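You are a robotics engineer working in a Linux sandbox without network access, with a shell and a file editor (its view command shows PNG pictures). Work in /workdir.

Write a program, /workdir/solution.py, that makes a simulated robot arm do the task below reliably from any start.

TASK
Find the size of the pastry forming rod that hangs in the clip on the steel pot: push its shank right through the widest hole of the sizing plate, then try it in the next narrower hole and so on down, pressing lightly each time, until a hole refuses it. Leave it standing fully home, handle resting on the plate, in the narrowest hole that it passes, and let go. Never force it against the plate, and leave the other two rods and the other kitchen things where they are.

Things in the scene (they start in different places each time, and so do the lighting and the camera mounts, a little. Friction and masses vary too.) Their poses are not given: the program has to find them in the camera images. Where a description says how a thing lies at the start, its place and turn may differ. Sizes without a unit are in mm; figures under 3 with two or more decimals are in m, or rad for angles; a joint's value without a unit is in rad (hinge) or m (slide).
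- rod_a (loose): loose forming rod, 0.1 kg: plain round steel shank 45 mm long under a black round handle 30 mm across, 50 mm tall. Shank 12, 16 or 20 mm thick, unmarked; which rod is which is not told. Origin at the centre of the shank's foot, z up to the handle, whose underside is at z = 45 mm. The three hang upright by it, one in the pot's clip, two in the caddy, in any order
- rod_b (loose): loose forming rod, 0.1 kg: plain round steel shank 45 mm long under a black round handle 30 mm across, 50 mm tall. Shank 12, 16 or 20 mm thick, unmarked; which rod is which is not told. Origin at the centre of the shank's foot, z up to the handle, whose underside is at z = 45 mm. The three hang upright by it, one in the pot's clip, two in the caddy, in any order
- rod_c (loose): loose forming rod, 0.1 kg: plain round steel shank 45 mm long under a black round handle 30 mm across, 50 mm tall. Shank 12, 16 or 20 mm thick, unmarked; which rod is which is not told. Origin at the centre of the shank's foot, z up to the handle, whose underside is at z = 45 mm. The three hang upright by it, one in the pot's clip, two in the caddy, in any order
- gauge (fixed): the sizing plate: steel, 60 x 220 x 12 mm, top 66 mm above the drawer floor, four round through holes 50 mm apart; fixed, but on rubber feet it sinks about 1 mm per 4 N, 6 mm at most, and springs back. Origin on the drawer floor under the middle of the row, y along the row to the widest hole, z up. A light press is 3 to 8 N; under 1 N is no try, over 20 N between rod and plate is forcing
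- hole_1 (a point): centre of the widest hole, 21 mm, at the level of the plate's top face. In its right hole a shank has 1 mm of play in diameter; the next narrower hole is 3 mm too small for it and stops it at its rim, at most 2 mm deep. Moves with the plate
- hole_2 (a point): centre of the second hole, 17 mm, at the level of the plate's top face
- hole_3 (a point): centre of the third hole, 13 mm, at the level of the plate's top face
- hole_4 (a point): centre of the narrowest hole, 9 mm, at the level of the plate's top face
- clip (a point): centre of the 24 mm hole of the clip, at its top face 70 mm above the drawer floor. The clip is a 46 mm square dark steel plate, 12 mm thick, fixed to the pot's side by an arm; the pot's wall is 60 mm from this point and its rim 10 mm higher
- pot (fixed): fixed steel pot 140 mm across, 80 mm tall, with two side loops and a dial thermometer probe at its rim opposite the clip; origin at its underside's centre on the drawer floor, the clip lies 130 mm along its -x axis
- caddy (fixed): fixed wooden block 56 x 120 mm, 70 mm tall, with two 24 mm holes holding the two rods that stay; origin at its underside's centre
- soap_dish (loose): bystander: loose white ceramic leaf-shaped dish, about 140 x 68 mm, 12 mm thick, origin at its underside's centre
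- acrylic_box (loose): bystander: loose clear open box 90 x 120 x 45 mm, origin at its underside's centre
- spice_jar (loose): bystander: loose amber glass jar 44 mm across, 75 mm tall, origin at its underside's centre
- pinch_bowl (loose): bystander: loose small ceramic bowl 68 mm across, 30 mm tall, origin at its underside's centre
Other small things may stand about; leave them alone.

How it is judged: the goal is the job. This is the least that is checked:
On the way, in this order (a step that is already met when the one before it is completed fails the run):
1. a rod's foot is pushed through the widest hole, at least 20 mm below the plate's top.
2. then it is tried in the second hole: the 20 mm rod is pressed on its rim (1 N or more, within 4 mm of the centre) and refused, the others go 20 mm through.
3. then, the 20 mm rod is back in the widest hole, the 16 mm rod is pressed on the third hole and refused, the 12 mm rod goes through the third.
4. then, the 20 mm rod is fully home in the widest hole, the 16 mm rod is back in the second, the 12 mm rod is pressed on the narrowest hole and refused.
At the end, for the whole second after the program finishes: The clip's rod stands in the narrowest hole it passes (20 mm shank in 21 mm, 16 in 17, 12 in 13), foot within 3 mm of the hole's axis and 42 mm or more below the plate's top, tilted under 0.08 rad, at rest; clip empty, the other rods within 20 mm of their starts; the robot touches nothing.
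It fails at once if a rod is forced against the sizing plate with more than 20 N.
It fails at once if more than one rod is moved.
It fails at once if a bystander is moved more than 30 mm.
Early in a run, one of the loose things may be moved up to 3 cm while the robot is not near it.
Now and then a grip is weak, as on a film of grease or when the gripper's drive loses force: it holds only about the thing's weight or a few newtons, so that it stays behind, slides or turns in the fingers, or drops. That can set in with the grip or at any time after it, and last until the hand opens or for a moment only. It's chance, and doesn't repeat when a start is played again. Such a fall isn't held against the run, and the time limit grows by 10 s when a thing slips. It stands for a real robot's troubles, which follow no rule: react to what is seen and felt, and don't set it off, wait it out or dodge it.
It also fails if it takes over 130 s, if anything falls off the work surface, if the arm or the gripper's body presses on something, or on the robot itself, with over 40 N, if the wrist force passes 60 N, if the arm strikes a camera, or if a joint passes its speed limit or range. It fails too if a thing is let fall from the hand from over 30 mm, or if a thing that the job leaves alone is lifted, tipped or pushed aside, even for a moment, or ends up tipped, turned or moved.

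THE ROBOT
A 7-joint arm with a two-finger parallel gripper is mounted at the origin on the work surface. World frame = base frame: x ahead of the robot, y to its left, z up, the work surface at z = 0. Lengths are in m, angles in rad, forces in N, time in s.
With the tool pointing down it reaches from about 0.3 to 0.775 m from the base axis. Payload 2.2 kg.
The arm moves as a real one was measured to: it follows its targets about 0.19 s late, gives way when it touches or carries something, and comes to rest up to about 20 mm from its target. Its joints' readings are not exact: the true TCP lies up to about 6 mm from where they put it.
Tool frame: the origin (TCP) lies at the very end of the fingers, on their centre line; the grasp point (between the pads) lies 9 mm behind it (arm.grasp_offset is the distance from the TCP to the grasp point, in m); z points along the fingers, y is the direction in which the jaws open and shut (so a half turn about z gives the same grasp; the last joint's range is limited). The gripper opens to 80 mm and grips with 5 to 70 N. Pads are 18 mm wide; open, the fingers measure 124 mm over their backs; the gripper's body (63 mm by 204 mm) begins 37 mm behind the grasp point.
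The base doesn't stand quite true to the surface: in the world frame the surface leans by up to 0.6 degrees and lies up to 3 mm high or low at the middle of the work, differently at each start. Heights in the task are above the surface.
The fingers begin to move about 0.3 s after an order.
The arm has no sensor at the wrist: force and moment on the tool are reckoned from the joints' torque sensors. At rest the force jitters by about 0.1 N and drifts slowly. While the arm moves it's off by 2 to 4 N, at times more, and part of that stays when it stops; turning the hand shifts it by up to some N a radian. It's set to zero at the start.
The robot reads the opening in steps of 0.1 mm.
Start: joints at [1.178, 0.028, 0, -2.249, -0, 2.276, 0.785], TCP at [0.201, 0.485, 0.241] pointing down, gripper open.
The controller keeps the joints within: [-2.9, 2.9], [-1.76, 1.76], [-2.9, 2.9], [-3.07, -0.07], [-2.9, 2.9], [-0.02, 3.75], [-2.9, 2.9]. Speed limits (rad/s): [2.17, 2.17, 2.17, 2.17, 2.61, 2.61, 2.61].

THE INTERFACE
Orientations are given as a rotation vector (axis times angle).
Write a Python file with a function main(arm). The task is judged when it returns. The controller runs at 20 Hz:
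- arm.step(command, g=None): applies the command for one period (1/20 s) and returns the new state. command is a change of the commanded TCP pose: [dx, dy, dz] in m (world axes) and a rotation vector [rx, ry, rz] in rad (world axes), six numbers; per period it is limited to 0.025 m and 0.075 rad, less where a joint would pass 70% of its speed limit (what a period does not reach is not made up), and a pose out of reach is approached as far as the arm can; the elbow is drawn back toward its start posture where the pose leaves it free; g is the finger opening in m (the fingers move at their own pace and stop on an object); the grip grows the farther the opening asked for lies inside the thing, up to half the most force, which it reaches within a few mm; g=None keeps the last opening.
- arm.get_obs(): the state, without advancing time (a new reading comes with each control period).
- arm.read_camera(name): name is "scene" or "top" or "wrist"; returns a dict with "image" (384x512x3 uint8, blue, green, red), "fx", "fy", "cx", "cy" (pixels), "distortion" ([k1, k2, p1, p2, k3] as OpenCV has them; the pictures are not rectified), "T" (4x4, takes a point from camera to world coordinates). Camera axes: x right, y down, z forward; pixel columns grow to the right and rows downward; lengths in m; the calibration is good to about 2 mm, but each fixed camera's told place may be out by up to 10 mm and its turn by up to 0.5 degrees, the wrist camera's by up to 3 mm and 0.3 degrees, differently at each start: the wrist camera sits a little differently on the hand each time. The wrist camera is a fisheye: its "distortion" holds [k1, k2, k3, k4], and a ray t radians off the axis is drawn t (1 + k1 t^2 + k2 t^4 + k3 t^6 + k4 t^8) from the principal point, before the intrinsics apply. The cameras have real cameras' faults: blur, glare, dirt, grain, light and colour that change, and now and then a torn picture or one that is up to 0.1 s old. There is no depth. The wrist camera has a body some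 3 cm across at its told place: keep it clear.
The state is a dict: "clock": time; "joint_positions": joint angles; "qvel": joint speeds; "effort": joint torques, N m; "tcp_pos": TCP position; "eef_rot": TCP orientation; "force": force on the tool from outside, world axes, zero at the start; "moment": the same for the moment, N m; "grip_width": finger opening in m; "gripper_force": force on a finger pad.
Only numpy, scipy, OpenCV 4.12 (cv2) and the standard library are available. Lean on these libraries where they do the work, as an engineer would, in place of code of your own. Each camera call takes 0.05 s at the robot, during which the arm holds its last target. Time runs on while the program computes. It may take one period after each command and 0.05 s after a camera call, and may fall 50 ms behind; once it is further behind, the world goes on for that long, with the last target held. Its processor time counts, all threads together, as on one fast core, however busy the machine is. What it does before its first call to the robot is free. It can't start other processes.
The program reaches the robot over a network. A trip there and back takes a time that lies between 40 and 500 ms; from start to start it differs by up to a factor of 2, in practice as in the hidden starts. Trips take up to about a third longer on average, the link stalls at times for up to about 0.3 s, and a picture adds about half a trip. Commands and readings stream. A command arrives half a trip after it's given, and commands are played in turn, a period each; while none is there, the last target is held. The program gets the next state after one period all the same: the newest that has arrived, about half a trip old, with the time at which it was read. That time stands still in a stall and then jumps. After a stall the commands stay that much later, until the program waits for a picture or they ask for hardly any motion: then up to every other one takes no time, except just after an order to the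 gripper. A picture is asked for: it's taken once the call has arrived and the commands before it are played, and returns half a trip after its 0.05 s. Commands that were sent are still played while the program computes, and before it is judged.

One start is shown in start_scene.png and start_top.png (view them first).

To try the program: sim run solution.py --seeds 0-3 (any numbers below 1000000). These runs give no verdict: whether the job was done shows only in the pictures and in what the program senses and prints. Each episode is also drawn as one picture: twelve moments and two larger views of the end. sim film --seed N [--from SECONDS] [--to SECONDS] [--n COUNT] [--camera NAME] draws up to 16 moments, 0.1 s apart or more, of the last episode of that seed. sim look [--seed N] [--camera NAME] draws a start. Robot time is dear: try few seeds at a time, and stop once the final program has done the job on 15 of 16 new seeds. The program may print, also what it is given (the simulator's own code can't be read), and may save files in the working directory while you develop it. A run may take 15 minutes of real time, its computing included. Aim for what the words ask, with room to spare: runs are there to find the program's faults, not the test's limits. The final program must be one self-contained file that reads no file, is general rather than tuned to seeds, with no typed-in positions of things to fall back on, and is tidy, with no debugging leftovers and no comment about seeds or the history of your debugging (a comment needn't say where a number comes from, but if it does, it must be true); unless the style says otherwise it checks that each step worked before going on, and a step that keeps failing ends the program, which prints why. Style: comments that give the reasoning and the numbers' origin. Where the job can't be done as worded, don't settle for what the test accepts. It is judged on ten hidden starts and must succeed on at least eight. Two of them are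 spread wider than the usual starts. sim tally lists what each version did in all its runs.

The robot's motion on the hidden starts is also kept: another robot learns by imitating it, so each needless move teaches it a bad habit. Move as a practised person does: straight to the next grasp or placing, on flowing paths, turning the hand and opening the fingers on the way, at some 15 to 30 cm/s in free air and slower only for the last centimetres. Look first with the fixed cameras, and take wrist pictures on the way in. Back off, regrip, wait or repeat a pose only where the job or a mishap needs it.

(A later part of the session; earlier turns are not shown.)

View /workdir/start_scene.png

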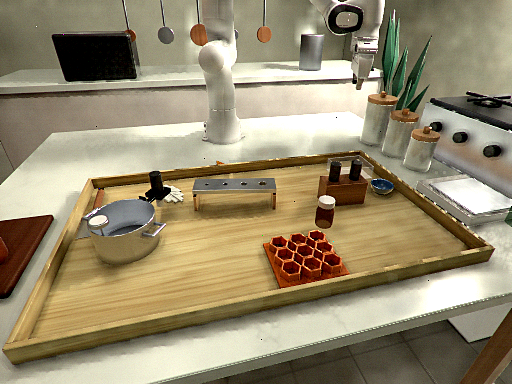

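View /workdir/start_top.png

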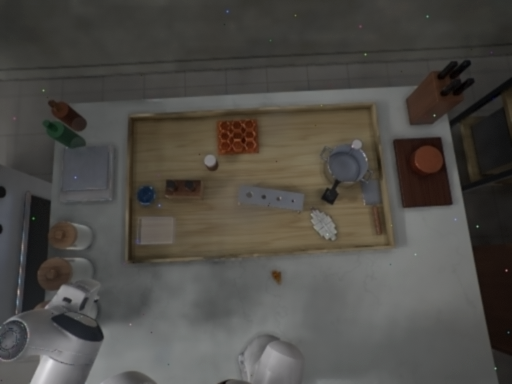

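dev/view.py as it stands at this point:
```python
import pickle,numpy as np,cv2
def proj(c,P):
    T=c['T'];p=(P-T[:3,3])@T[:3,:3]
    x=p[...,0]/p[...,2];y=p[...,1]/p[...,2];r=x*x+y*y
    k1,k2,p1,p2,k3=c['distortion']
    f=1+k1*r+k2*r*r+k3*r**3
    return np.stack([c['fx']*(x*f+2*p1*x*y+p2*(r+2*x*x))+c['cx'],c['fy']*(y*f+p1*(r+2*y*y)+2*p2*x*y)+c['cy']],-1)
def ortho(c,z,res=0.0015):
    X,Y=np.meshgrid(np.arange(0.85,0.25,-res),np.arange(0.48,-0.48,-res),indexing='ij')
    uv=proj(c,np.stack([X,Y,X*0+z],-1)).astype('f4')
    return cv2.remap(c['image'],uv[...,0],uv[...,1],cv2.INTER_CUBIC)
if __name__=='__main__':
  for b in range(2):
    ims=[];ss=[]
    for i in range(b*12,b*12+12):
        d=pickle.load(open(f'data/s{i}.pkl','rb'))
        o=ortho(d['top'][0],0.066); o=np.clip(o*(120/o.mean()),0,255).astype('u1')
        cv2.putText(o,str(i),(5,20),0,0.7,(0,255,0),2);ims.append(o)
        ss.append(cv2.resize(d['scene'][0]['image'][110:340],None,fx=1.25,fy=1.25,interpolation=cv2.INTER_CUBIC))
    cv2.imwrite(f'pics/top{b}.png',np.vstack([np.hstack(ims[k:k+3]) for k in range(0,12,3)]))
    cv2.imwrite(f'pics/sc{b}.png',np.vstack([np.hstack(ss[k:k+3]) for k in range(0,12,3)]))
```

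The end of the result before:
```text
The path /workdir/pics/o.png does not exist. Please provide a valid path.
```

```bash
cd /workdir; python3 dev/coarse.py
```

View /workdir/pics/o.png

```text
0 [ 0.208  0.562 -0.473  0.   ] [ 0.658 -0.215] 0.29 [ 0.526 -0.224] 0.82 2.896330623
1 [0.259 0.451 0.124 1.92 ] [ 0.673 -0.269] 0.27 [ 0.541 -0.254] 0.73 2.8579258579999998
2 [ 0.252  0.544 -0.065  1.222] [ 0.637 -0.296] 0.29 [ 0.508 -0.251] 1.07 2.3781205949999995
3 [ 0.286  0.577 -0.479  0.   ] [ 0.7  -0.17] 0.31 [ 0.568 -0.17 ] 0.87 2.2484000170000016
4 [0.329 0.616 0.088 1.222] [ 0.589 -0.278] 0.33 [ 0.466 -0.227] 1.02 2.4202161999999987
5 [0.239 0.499 0.109 1.396] [ 0.661 -0.287] 0.3 [ 0.538 -0.227] 0.85 2.6282400049999985
6 [0.305 0.43  0.007 1.484] [ 0.685 -0.245] 0.32 [ 0.553 -0.239] 0.92 2.536338689000001
7 [ 0.236  0.631 -0.467  0.   ] [ 0.577 -0.143] 0.26 [ 0.448 -0.185] 0.93 2.443744466000002
8 [0.28  0.472 0.064 1.833] [ 0.64  -0.341] 0.32 [ 0.511 -0.323] 1.0 2.6779900870000013
9 [ 0.247  0.598 -0.056  1.745] [ 0.652 -0.308] 0.27 [ 0.541 -0.371] 0.67 3.005471735999997
10 [ 0.28   0.487 -0.05   1.309] [ 0.676 -0.311] 0.31 [ 0.559 -0.359] 0.96 3.0337830240000017
11 [0.178 0.541 0.028 1.222] [ 0.631 -0.2  ] 0.2 [ 0.505 -0.155] 0.44 2.8965321449999983
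12 [ 0.276  0.586 -0.008  1.309] [ 0.628 -0.314] 0.25 [ 0.493 -0.287] 1.05 2.830047434000001
13 [ 0.209  0.619 -0.02   1.396] [ 0.637 -0.281] 0.25 [ 0.511 -0.23 ] 0.86 2.7436817210000015
14 [ 0.218  0.61  -0.017  1.833] [ 0.667 -0.266] 0.26 [ 0.532 -0.293] 0.8 2.5134417780000007
15 [2.650e-01 5.500e-01 1.000e-03 1.222e+00] [ 0.592 -0.302] 0.23 [ 0.46  -0.269] 0.87 2.7391740759999976
16 [ 0.269  0.619 -0.476  0.   ] [ 0.586 -0.32 ] 0.22 [ 0.463 -0.38 ] 0.64 2.8881016919999993
17 [ 0.212  0.598 -0.455  0.   ] [ 0.634 -0.23 ] 0.29 [ 0.514 -0.275] 0.97 2.9837898800000033
18 [ 0.264  0.514 -0.017  1.222] [ 0.61  -0.305] 0.27 [ 0.478 -0.293] 0.96 2.5111984609999993
19 [0.238 0.505 0.058 1.222] [ 0.649 -0.293] 0.27 [ 0.511 -0.284] 0.96 2.2688693150000034
20 [0.297 0.439 0.064 1.571] [ 0.694 -0.332] 0.3 [ 0.571 -0.377] 1.01 2.589494035999998
21 [0.275 0.556 0.184 1.222] [ 0.667 -0.2  ] 0.29 [ 0.544 -0.14 ] 0.99 2.730837975
22 [ 0.246  0.61  -0.473  0.   ] [ 0.526 -0.311] 0.26 [ 0.397 -0.302] 0.36 2.528043322000002
23 [ 0.292  0.481 -0.017  1.222] [ 0.697 -0.161] 0.31 [ 0.571 -0.101] 0.97 2.405065716000003
```

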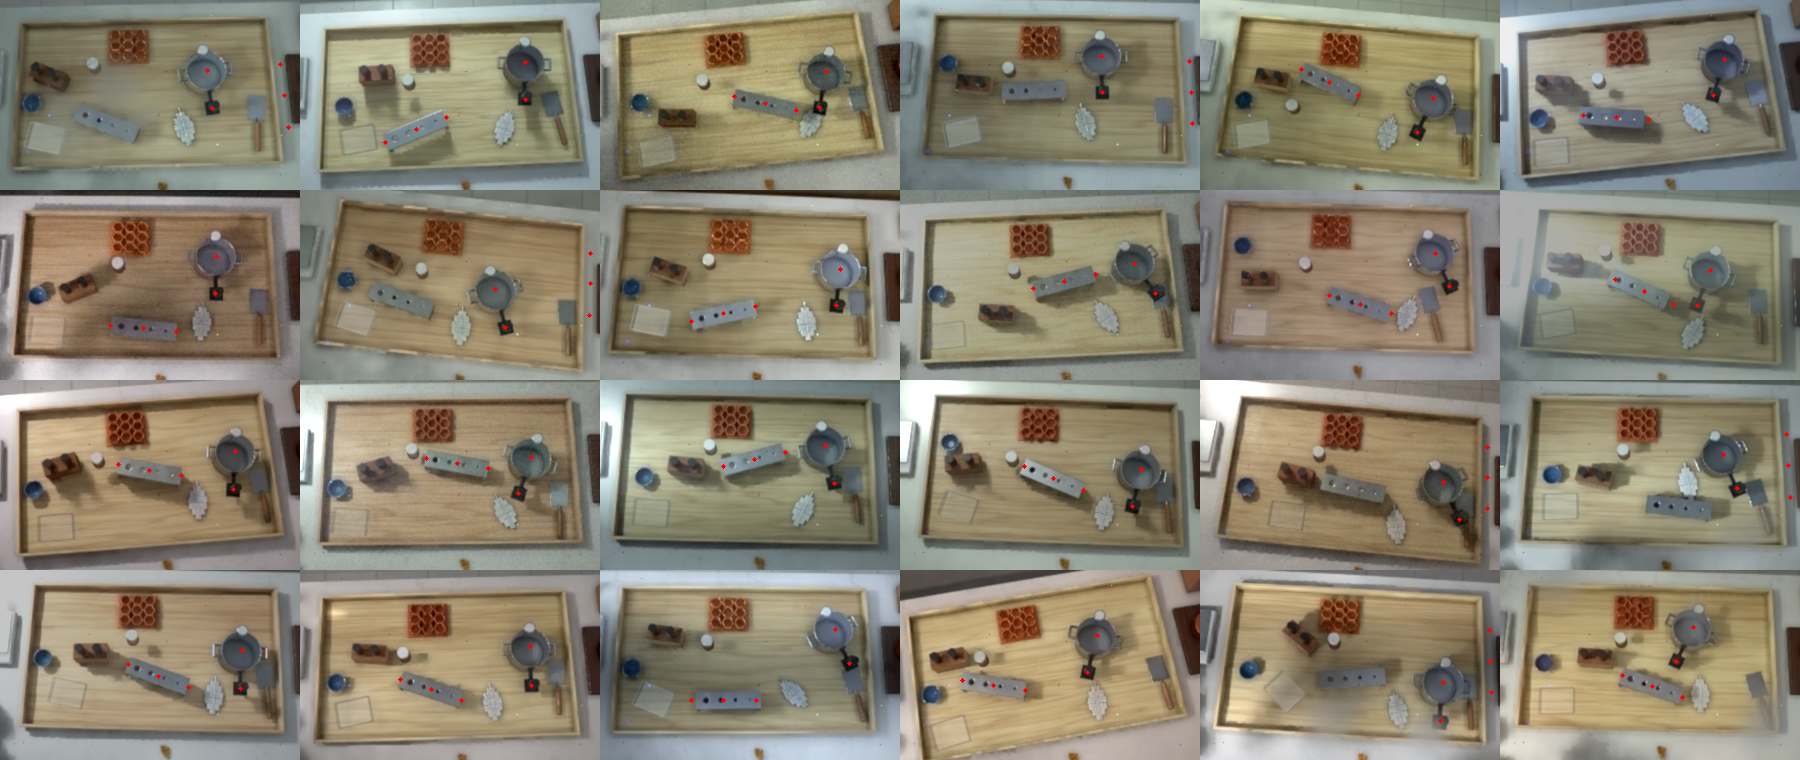

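```bash
cd /workdir; cat > dev/coarse.py <<'E'
import numpy as np, cv2
from view import proj as project
RES=0.004
XS=np.arange(0.2,0.88,RES); YS=np.arange(-0.56,0.56,RES)
X,Y=np.meshgrid(XS,YS,indexing='ij')
def plan(cam,z):
    uv=project(cam,np.stack([X,Y,np.full_like(X,z)],-1)).astype('f4')
    return np.log(cv2.remap(cv2.GaussianBlur(cam['image'],(0,0),0.6),uv[...,0],uv[...,1],cv2.INTER_LINEAR,borderMode=cv2.BORDER_REPLICATE).astype('f4')+8)
def mean_over(img,mask):
    m=mask.astype('f4'); return cv2.filter2D(img,-1,m/m.sum(),borderType=cv2.BORDER_REPLICATE)
def greyness(L): return L[...,0]-0.5*(L[...,1]+L[...,2])
def find_plate(grey):
    best=(-9,);h,w=grey.shape;n=max(h,w)
    for deg in range(-90,90,5):
        M=cv2.getRotationMatrix2D((w/2,h/2),deg,1);M[:,2]+=(n-w)/2,(n-h)/2
        g=cv2.warpAffine(grey,M,(n,n),borderMode=cv2.BORDER_REPLICATE)
        box=lambda a,b:cv2.blur(g,(a,b))
        at=lambda im,a,b:np.roll(im,(-b,-a),(0,1))
        half,side,tip,end=box(27,13),box(27,3),box(5,13),box(3,13)
        d=[at(half,a,0)-at(side,a,b) for a in(-13,13) for b in(-10,10)]+[at(tip,24*s,0)-at(end,30*s,0) for s in(-1,1)]
        s=np.mean(d,0)+np.min(d,0)
        s=cv2.warpAffine(s,M,(w,h),flags=cv2.WARP_INVERSE_MAP|cv2.INTER_LINEAR)
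        s[(np.hypot(X,Y)<0.3)|(np.hypot(X,Y)>0.78)]=-9
        i=np.unravel_index(s.argmax(),s.shape)
        if s[i]>best[0]: best=(s[i],X[i],Y[i],np.radians(90-deg))
    return best
def coarse(cam):
    L=plan(cam,0.075)
    grey=greyness(L); light=L.mean(2)
    r=np.hypot(X,Y)
    k=np.arange(-25,26)*RES; U,V=np.meshgrid(k,k,indexing='ij')
    best=find_plate(grey)
    rr=np.hypot(U,V); ang=np.arctan2(V,U)
    sect=[mean_over(grey,(rr>0.04)&(rr<0.066)&(np.cos(ang-a)>0.85))-mean_over(grey,(rr>0.076)&(rr<0.1)&(np.cos(ang-a)>0.85)) for a in np.arange(6)*np.pi/3]
    sect=np.sort(sect,0)[:4].mean(0)
    sect[r<0.3]=-9
    i=np.unravel_index(sect.argmax(),sect.shape); pot=np.array([X[i],Y[i]])
    dark=mean_over(light,(rr>0.036)&(rr<0.05))-mean_over(light,rr<0.024)
    dark[abs(np.hypot(X-pot[0],Y-pot[1])-0.13)>0.02]=-9
    j=np.unravel_index(dark.argmax(),dark.shape)
    return best,pot,sect[i],np.array([X[j],Y[j]]),dark[j]
if __name__=='__main__':
    import pickle,time
    ims=[]
    for n in range(24):
        d=pickle.load(open(f'data/s{n}.pkl','rb'));c=d['top'][0];t=time.process_time()
        b,pot,ps,cl,cs=coarse(c);print(n,np.round(b,3),pot.round(3),round(ps,2),cl.round(3),round(cs,2),round(time.process_time()-t,2),np.round(find_plate(greyness(plan(d['scene'][0],0.072))),3))
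E
python3 dev/coarse.py
```

```text
0 [0.346 0.488 0.136 1.134] [ 0.66  -0.212] 0.29 [ 0.528 -0.224] 0.79 0.71 [0.502 0.452 0.148 1.134]
1 [0.513 0.452 0.124 1.92 ] [ 0.672 -0.268] 0.26 [ 0.54  -0.252] 0.69 0.64 [0.915 0.472 0.108 1.92 ]
2 [ 0.48   0.544 -0.064  1.222] [ 0.636 -0.296] 0.28 [ 0.508 -0.252] 1.02 0.59 [ 0.67   0.54  -0.056  1.222]
3 [0.522 0.572 0.068 1.658] [ 0.7   -0.168] 0.31 [ 0.568 -0.168] 0.83 0.69 [0.794 0.648 0.328 0.175]
4 [0.64  0.616 0.088 1.222] [ 0.588 -0.276] 0.33 [ 0.464 -0.228] 0.99 0.71 [0.938 0.6   0.088 1.222]
5 [0.473 0.5   0.12  1.396] [ 0.66  -0.288] 0.29 [ 0.54  -0.228] 0.83 0.74 [0.766 0.504 0.124 1.396]
6 [0.588 0.432 0.008 1.484] [ 0.688 -0.244] 0.31 [ 0.552 -0.24 ] 0.89 0.67 [0.72  0.428 0.008 1.484]
7 [0.444 0.504 0.172 1.309] [ 0.576 -0.144] 0.25 [ 0.448 -0.184] 0.89 0.59 [0.531 0.492 0.184 1.309]
8 [0.554 0.472 0.064 1.745] [ 0.64 -0.34] 0.31 [ 0.508 -0.324] 0.95 0.51 [1.018 0.496 0.068 1.745]
9 [ 0.467  0.596 -0.056  1.745] [ 0.652 -0.308] 0.26 [ 0.54  -0.372] 0.66 0.48 [ 0.79   0.588 -0.056  1.833]
10 [ 0.547  0.488 -0.044  1.309] [ 0.676 -0.312] 0.3 [ 0.56 -0.36] 0.94 0.5 [ 0.947  0.488 -0.04   1.309]
11 [0.279 0.548 0.052 1.222] [ 0.632 -0.2  ] 0.2 [ 0.508 -0.156] 0.43 0.54 [0.756 0.564 0.044 1.222]
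12 [ 0.541  0.584 -0.008  1.309] [ 0.628 -0.316] 0.24 [ 0.492 -0.284] 1.0 0.53 [ 0.73   0.596 -0.016  1.309]
13 [ 0.379  0.62  -0.016  1.396] [ 0.636 -0.28 ] 0.24 [ 0.512 -0.232] 0.84 0.57 [ 0.92   0.608 -0.028  1.396]
14 [ 0.425  0.608 -0.012  1.833] [ 0.664 -0.264] 0.26 [ 0.532 -0.292] 0.78 0.49 [ 0.922  0.612 -0.02   1.833]
15 [0.511 0.552 0.008 1.222] [ 0.592 -0.3  ] 0.22 [ 0.46  -0.268] 0.85 0.48 [0.918 0.56  0.    1.222]
16 [ 0.488  0.536 -0.008  1.396] [ 0.584 -0.32 ] 0.21 [ 0.464 -0.38 ] 0.64 0.49 [ 0.663  0.56  -0.004  1.484]
17 [ 0.42   0.448 -0.08   1.484] [ 0.636 -0.232] 0.28 [ 0.512 -0.276] 0.94 0.49 [ 0.673  0.468 -0.088  1.571]
18 [ 0.523  0.516 -0.012  1.222] [ 0.612 -0.304] 0.26 [ 0.476 -0.292] 0.92 0.49 [ 0.878  0.524 -0.016  1.222]
19 [0.463 0.508 0.06  1.222] [ 0.648 -0.292] 0.26 [ 0.512 -0.284] 0.93 0.5 [0.769 0.488 0.052 1.222]
20 [0.59  0.44  0.048 1.571] [ 0.696 -0.328] 0.29 [ 0.572 -0.38 ] 0.99 0.48 [1.346 0.448 0.052 1.571]
21 [0.528 0.556 0.188 1.222] [ 0.664 -0.2  ] 0.28 [ 0.544 -0.14 ] 0.96 0.51 [0.632 0.536 0.18  1.222]
22 [ 0.485  0.524 -0.004  1.745] [ 0.524 -0.312] 0.25 [ 0.396 -0.304] 0.34 0.53 [0.898 0.524 0.004 1.658]
23 [ 0.559  0.48  -0.012  1.222] [ 0.696 -0.16 ] 0.3 [ 0.572 -0.1  ] 0.92 0.54 [ 1.102  0.476 -0.004  1.222]
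```

```bash
cd /workdir; cat > dev/exp1.py <<'E'
import pickle,sys,numpy as np
sys.path.insert(0,'/workdir/dev')
from scipy.spatial.transform import Rotation as Rot
def main(arm):
    log=[];pics=[]
    o=arm.get_obs();S=dict(p=o['tcp_pos'].copy(),R=Rot.from_rotvec(o['eef_rot']),o=o,tag='')
    def step(p,R,g=None):
        o=arm.step(np.r_[p-S['p'],(R*S['R'].inv()).as_rotvec()],g);S.update(p=p.copy(),R=R,o=o);log.append(dict(o,cmd=p.copy(),cR=R.as_rotvec(),tag=S['tag']));return o
    def move(p,R,T,g=None):
        p0,R0=S['p'],S['R'];n=int(T*20);rv=(R*R0.inv()).as_rotvec()
        for i in range(1,n+1):
            t=i/n;s=t**3*(10-15*t+6*t*t);step(p0+s*(np.array(p)-p0),Rot.from_rotvec(s*rv)*R0,g)
    def hold(T,g=None):
        for i in range(int(T*20)):step(S['p'],S['R'],g)
    def pic(n='wrist'):
        c=arm.read_camera(n);c['obs']=arm.get_obs();pics.append(c)
    def servo(p,R,T):
        for i in range(int(T*20)):
            o=S['o'];step(S['p']+0.06*(np.array(p)-o['tcp_pos']),Rot.from_rotvec(0.06*(R*Rot.from_rotvec(o['eef_rot']).inv()).as_rotvec())*S['R'])
    def rep(s):
        o=S['o'];print(s,o['clock'],'err',((o['tcp_pos']-S['p'])*1e3).round(1),(Rot.from_rotvec(o['eef_rot'])*S['R'].inv()).as_rotvec().round(4),o['tcp_pos'].round(4),o['force'].round(1),o['grip_width'],o['gripper_force'])
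    a=1.92;yaw=a-np.pi/2
    R=Rot.from_euler('z',yaw)*Rot.from_euler('x',np.pi)
    h1=np.array([0.452+0.075*np.cos(a),0.124+0.075*np.sin(a)]);cl=np.array([0.54,-0.252])
    S['tag']='a';move([*h1,0.2],R,2.5);hold(1);rep('over plate');pic()
    move([*cl,0.19],R,2.5);hold(1);rep('over clip');pic()
    servo([*cl,0.16],R,2.5);rep('servo');pic()
    S['tag']='steps'
    for d in ([1,0,0],[0,1,0],[0,0,1]):
        p=S['p'].copy();d=np.array(d)
        for k in list(range(40))+list(range(40,-40,-1))+list(range(-40,1)): step(p+d*k*0.0002,S['R'])
    hold(.5);rep('after')
    pickle.dump((log,pics),open('/workdir/data/exp1.pkl','wb'))
E
sim run dev/exp1.py --seeds 1; cat > dev/p1.py <<'E'
import pickle,numpy as np,cv2,sys
log,pics=pickle.load(open(sys.argv[1],'rb'))
ims=[cv2.resize(p['image'],None,fx=1.8,fy=1.8,interpolation=cv2.INTER_CUBIC) for p in pics]
if len(ims)%2: ims.append(ims[0]*0)
cv2.imwrite('pics/o.png',np.vstack([np.hstack(ims[k:k+2]) for k in range(0,len(ims),2)]))
E
python3 dev/p1.py data/exp1.pkl; python3 -c "import matplotlib"
```

View /workdir/pics/o.png

```text
seed 1: ran (37.42 s)
  peaks (forces smoothed over 0.04 s; joint_speed as a share of its limit): {'wrist_N': 0.98, 'joint_speed': 0.3}
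  printed:
    over plate 3.35 err [-4.6 -1.6  0.2] [0.0024 0.0087 0.0207] [0.4217 0.1929 0.2002] [-3.3  1.1  0.2] 0.080484 0.0
    over clip 7.5 err [-1.   2.9 -3.1] [-0.006  -0.0181 -0.0154] [ 0.539  -0.2491  0.1869] [-4.5 -0.3  0.9] 0.080484 0.0
    servo 10.5417 err [-6.3  3.8 -4.2] [0.0201 0.0139 0.0212] [ 0.5401 -0.2534  0.155 ] [-2.9  1.   0.5] 0.080484 0.0
    after 35.8083 err [-1.2  0.1 -7.1] [0.0167 0.003  0.0032] [ 0.5452 -0.2572  0.1522] [-3.1 -0.3  1.4] 0.080484 0.0
seed 1 drawn, picture: /workdir/pics/film_25_1.png
1 run
Traceback (most recent call last):
  File "<string>", line 1, in <module>
    import matplotlib
ModuleNotFoundError: No module named 'matplotlib'
```

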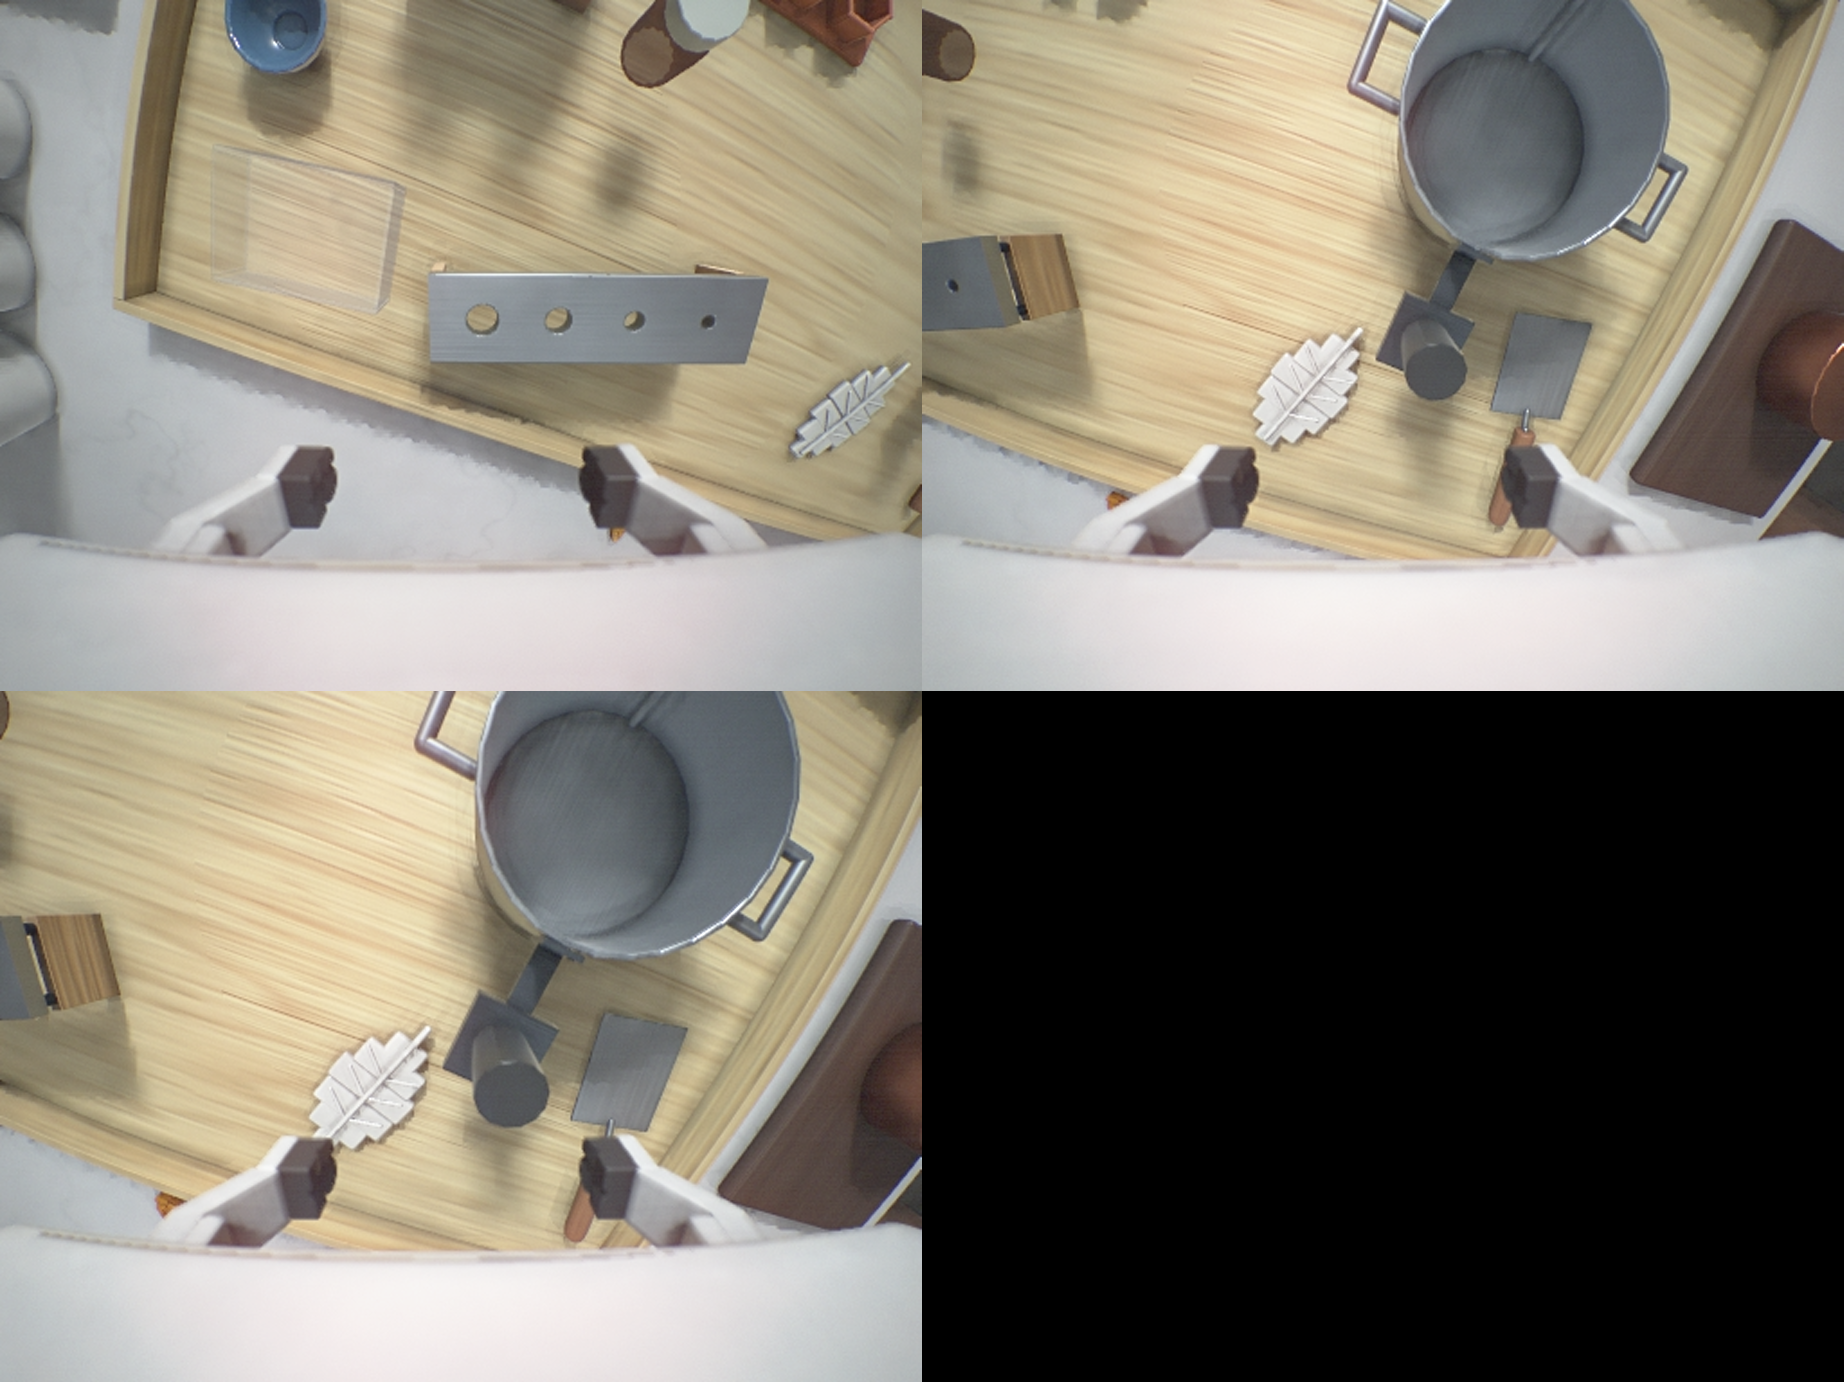

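```bash
cd /workdir; cat > dev/plot.py <<'E'
import numpy as np,cv2
COL=[(0,0,220),(0,150,0),(220,0,0),(0,160,200),(180,0,180),(120,120,0),(0,0,0)]
def plot(panels,fn='pics/o.png',W=1700,H=260):
    out=[]
    for name,t,Y in panels:
        Y=np.asarray(Y,float).reshape(len(t),-1);t=np.asarray(t);im=np.full((H,W,3),255,'u1');lo,hi=np.nanmin(Y),np.nanmax(Y)+1e-9
        fx=lambda v:60+(v-t[0])/(t[-1]-t[0])*(W-70);fy=lambda v:H-18-(v-lo)/(hi-lo)*(H-30)
        st=10**np.floor(np.log10((hi-lo)/3));st*=[1,2,5,10][np.searchsorted([10,20,50],(hi-lo)/st)]
        for v in np.arange(np.ceil(lo/st)*st,hi,st):
            cv2.line(im,(60,int(fy(v))),(W,int(fy(v))),(220,)*3);cv2.putText(im,'%.4g'%round(v,6),(2,int(fy(v))+4),0,.4,(0,0,0))
        for v in np.arange(np.ceil(t[0]),t[-1],1 if t[-1]-t[0]<50 else 2):
            cv2.line(im,(int(fx(v)),0),(int(fx(v)),H-15),(220,)*3);cv2.putText(im,'%d'%v,(int(fx(v))-5,H-3),0,.4,(0,0,0))
        for k in range(Y.shape[1]): cv2.polylines(im,[np.c_[fx(t),fy(Y[:,k])].astype('i4')],False,COL[k],1,cv2.LINE_AA)
        cv2.putText(im,name,(70,14),0,.55,(0,0,0));out.append(im)
    cv2.imwrite(fn,np.vstack(out))
E
cat > dev/a1.py <<'E'
import pickle,numpy as np
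from plot import plot
from scipy.spatial.transform import Rotation as Rot
log,pics=pickle.load(open('data/exp1.pkl','rb'))
A=lambda k,L=log:np.array([l[k] for l in L])
L=[l for l in log if l['tag']=='steps'];t=A('clock',L)
c=A('cmd',L);p=A('tcp_pos',L)
L0=[l for l in log if l['tag']=='a']
plot([('cmd,pos',t,np.c_[c-c[0],p-c[0]]*1e3),('force',t,A('force',L)),('rot',t,(Rot.from_rotvec(A('eef_rot',L))*Rot.from_rotvec(A('cR',L)).inv()).as_rotvec()),('q',t,A('joint_positions',L)-L[0]['joint_positions']),('err',A('clock',L0),(A('tcp_pos',L0)-A('cmd',L0))*1e3),('F',A('clock',L0),A('force',L0))],H=290)
print(np.diff(A('clock'))[:80].round(3))
E
python3 dev/a1.py
```

View /workdir/pics/o.png

```text
[0.    0.    0.025 0.05  0.083 0.05  0.05  0.05  0.05  0.05  0.042 0.05
 0.05  0.033 0.05  0.075 0.05  0.025 0.017 0.05  0.075 0.05  0.042 0.05
 0.05  0.092 0.025 0.    0.042 0.05  0.133 0.008 0.075 0.067 0.05  0.025
 0.017 0.05  0.108 0.05  0.05  0.05  0.025 0.05  0.075 0.05  0.042 0.05
 0.05  0.058 0.05  0.025 0.05  0.05  0.058 0.05  0.017 0.05  0.05  0.1
 0.042 0.05  0.033 0.042 0.05  0.05  0.05  0.075 0.05  0.708 0.05  0.05
 0.033 0.05  0.067 0.05  0.05  0.05  0.05  0.05 ]
```

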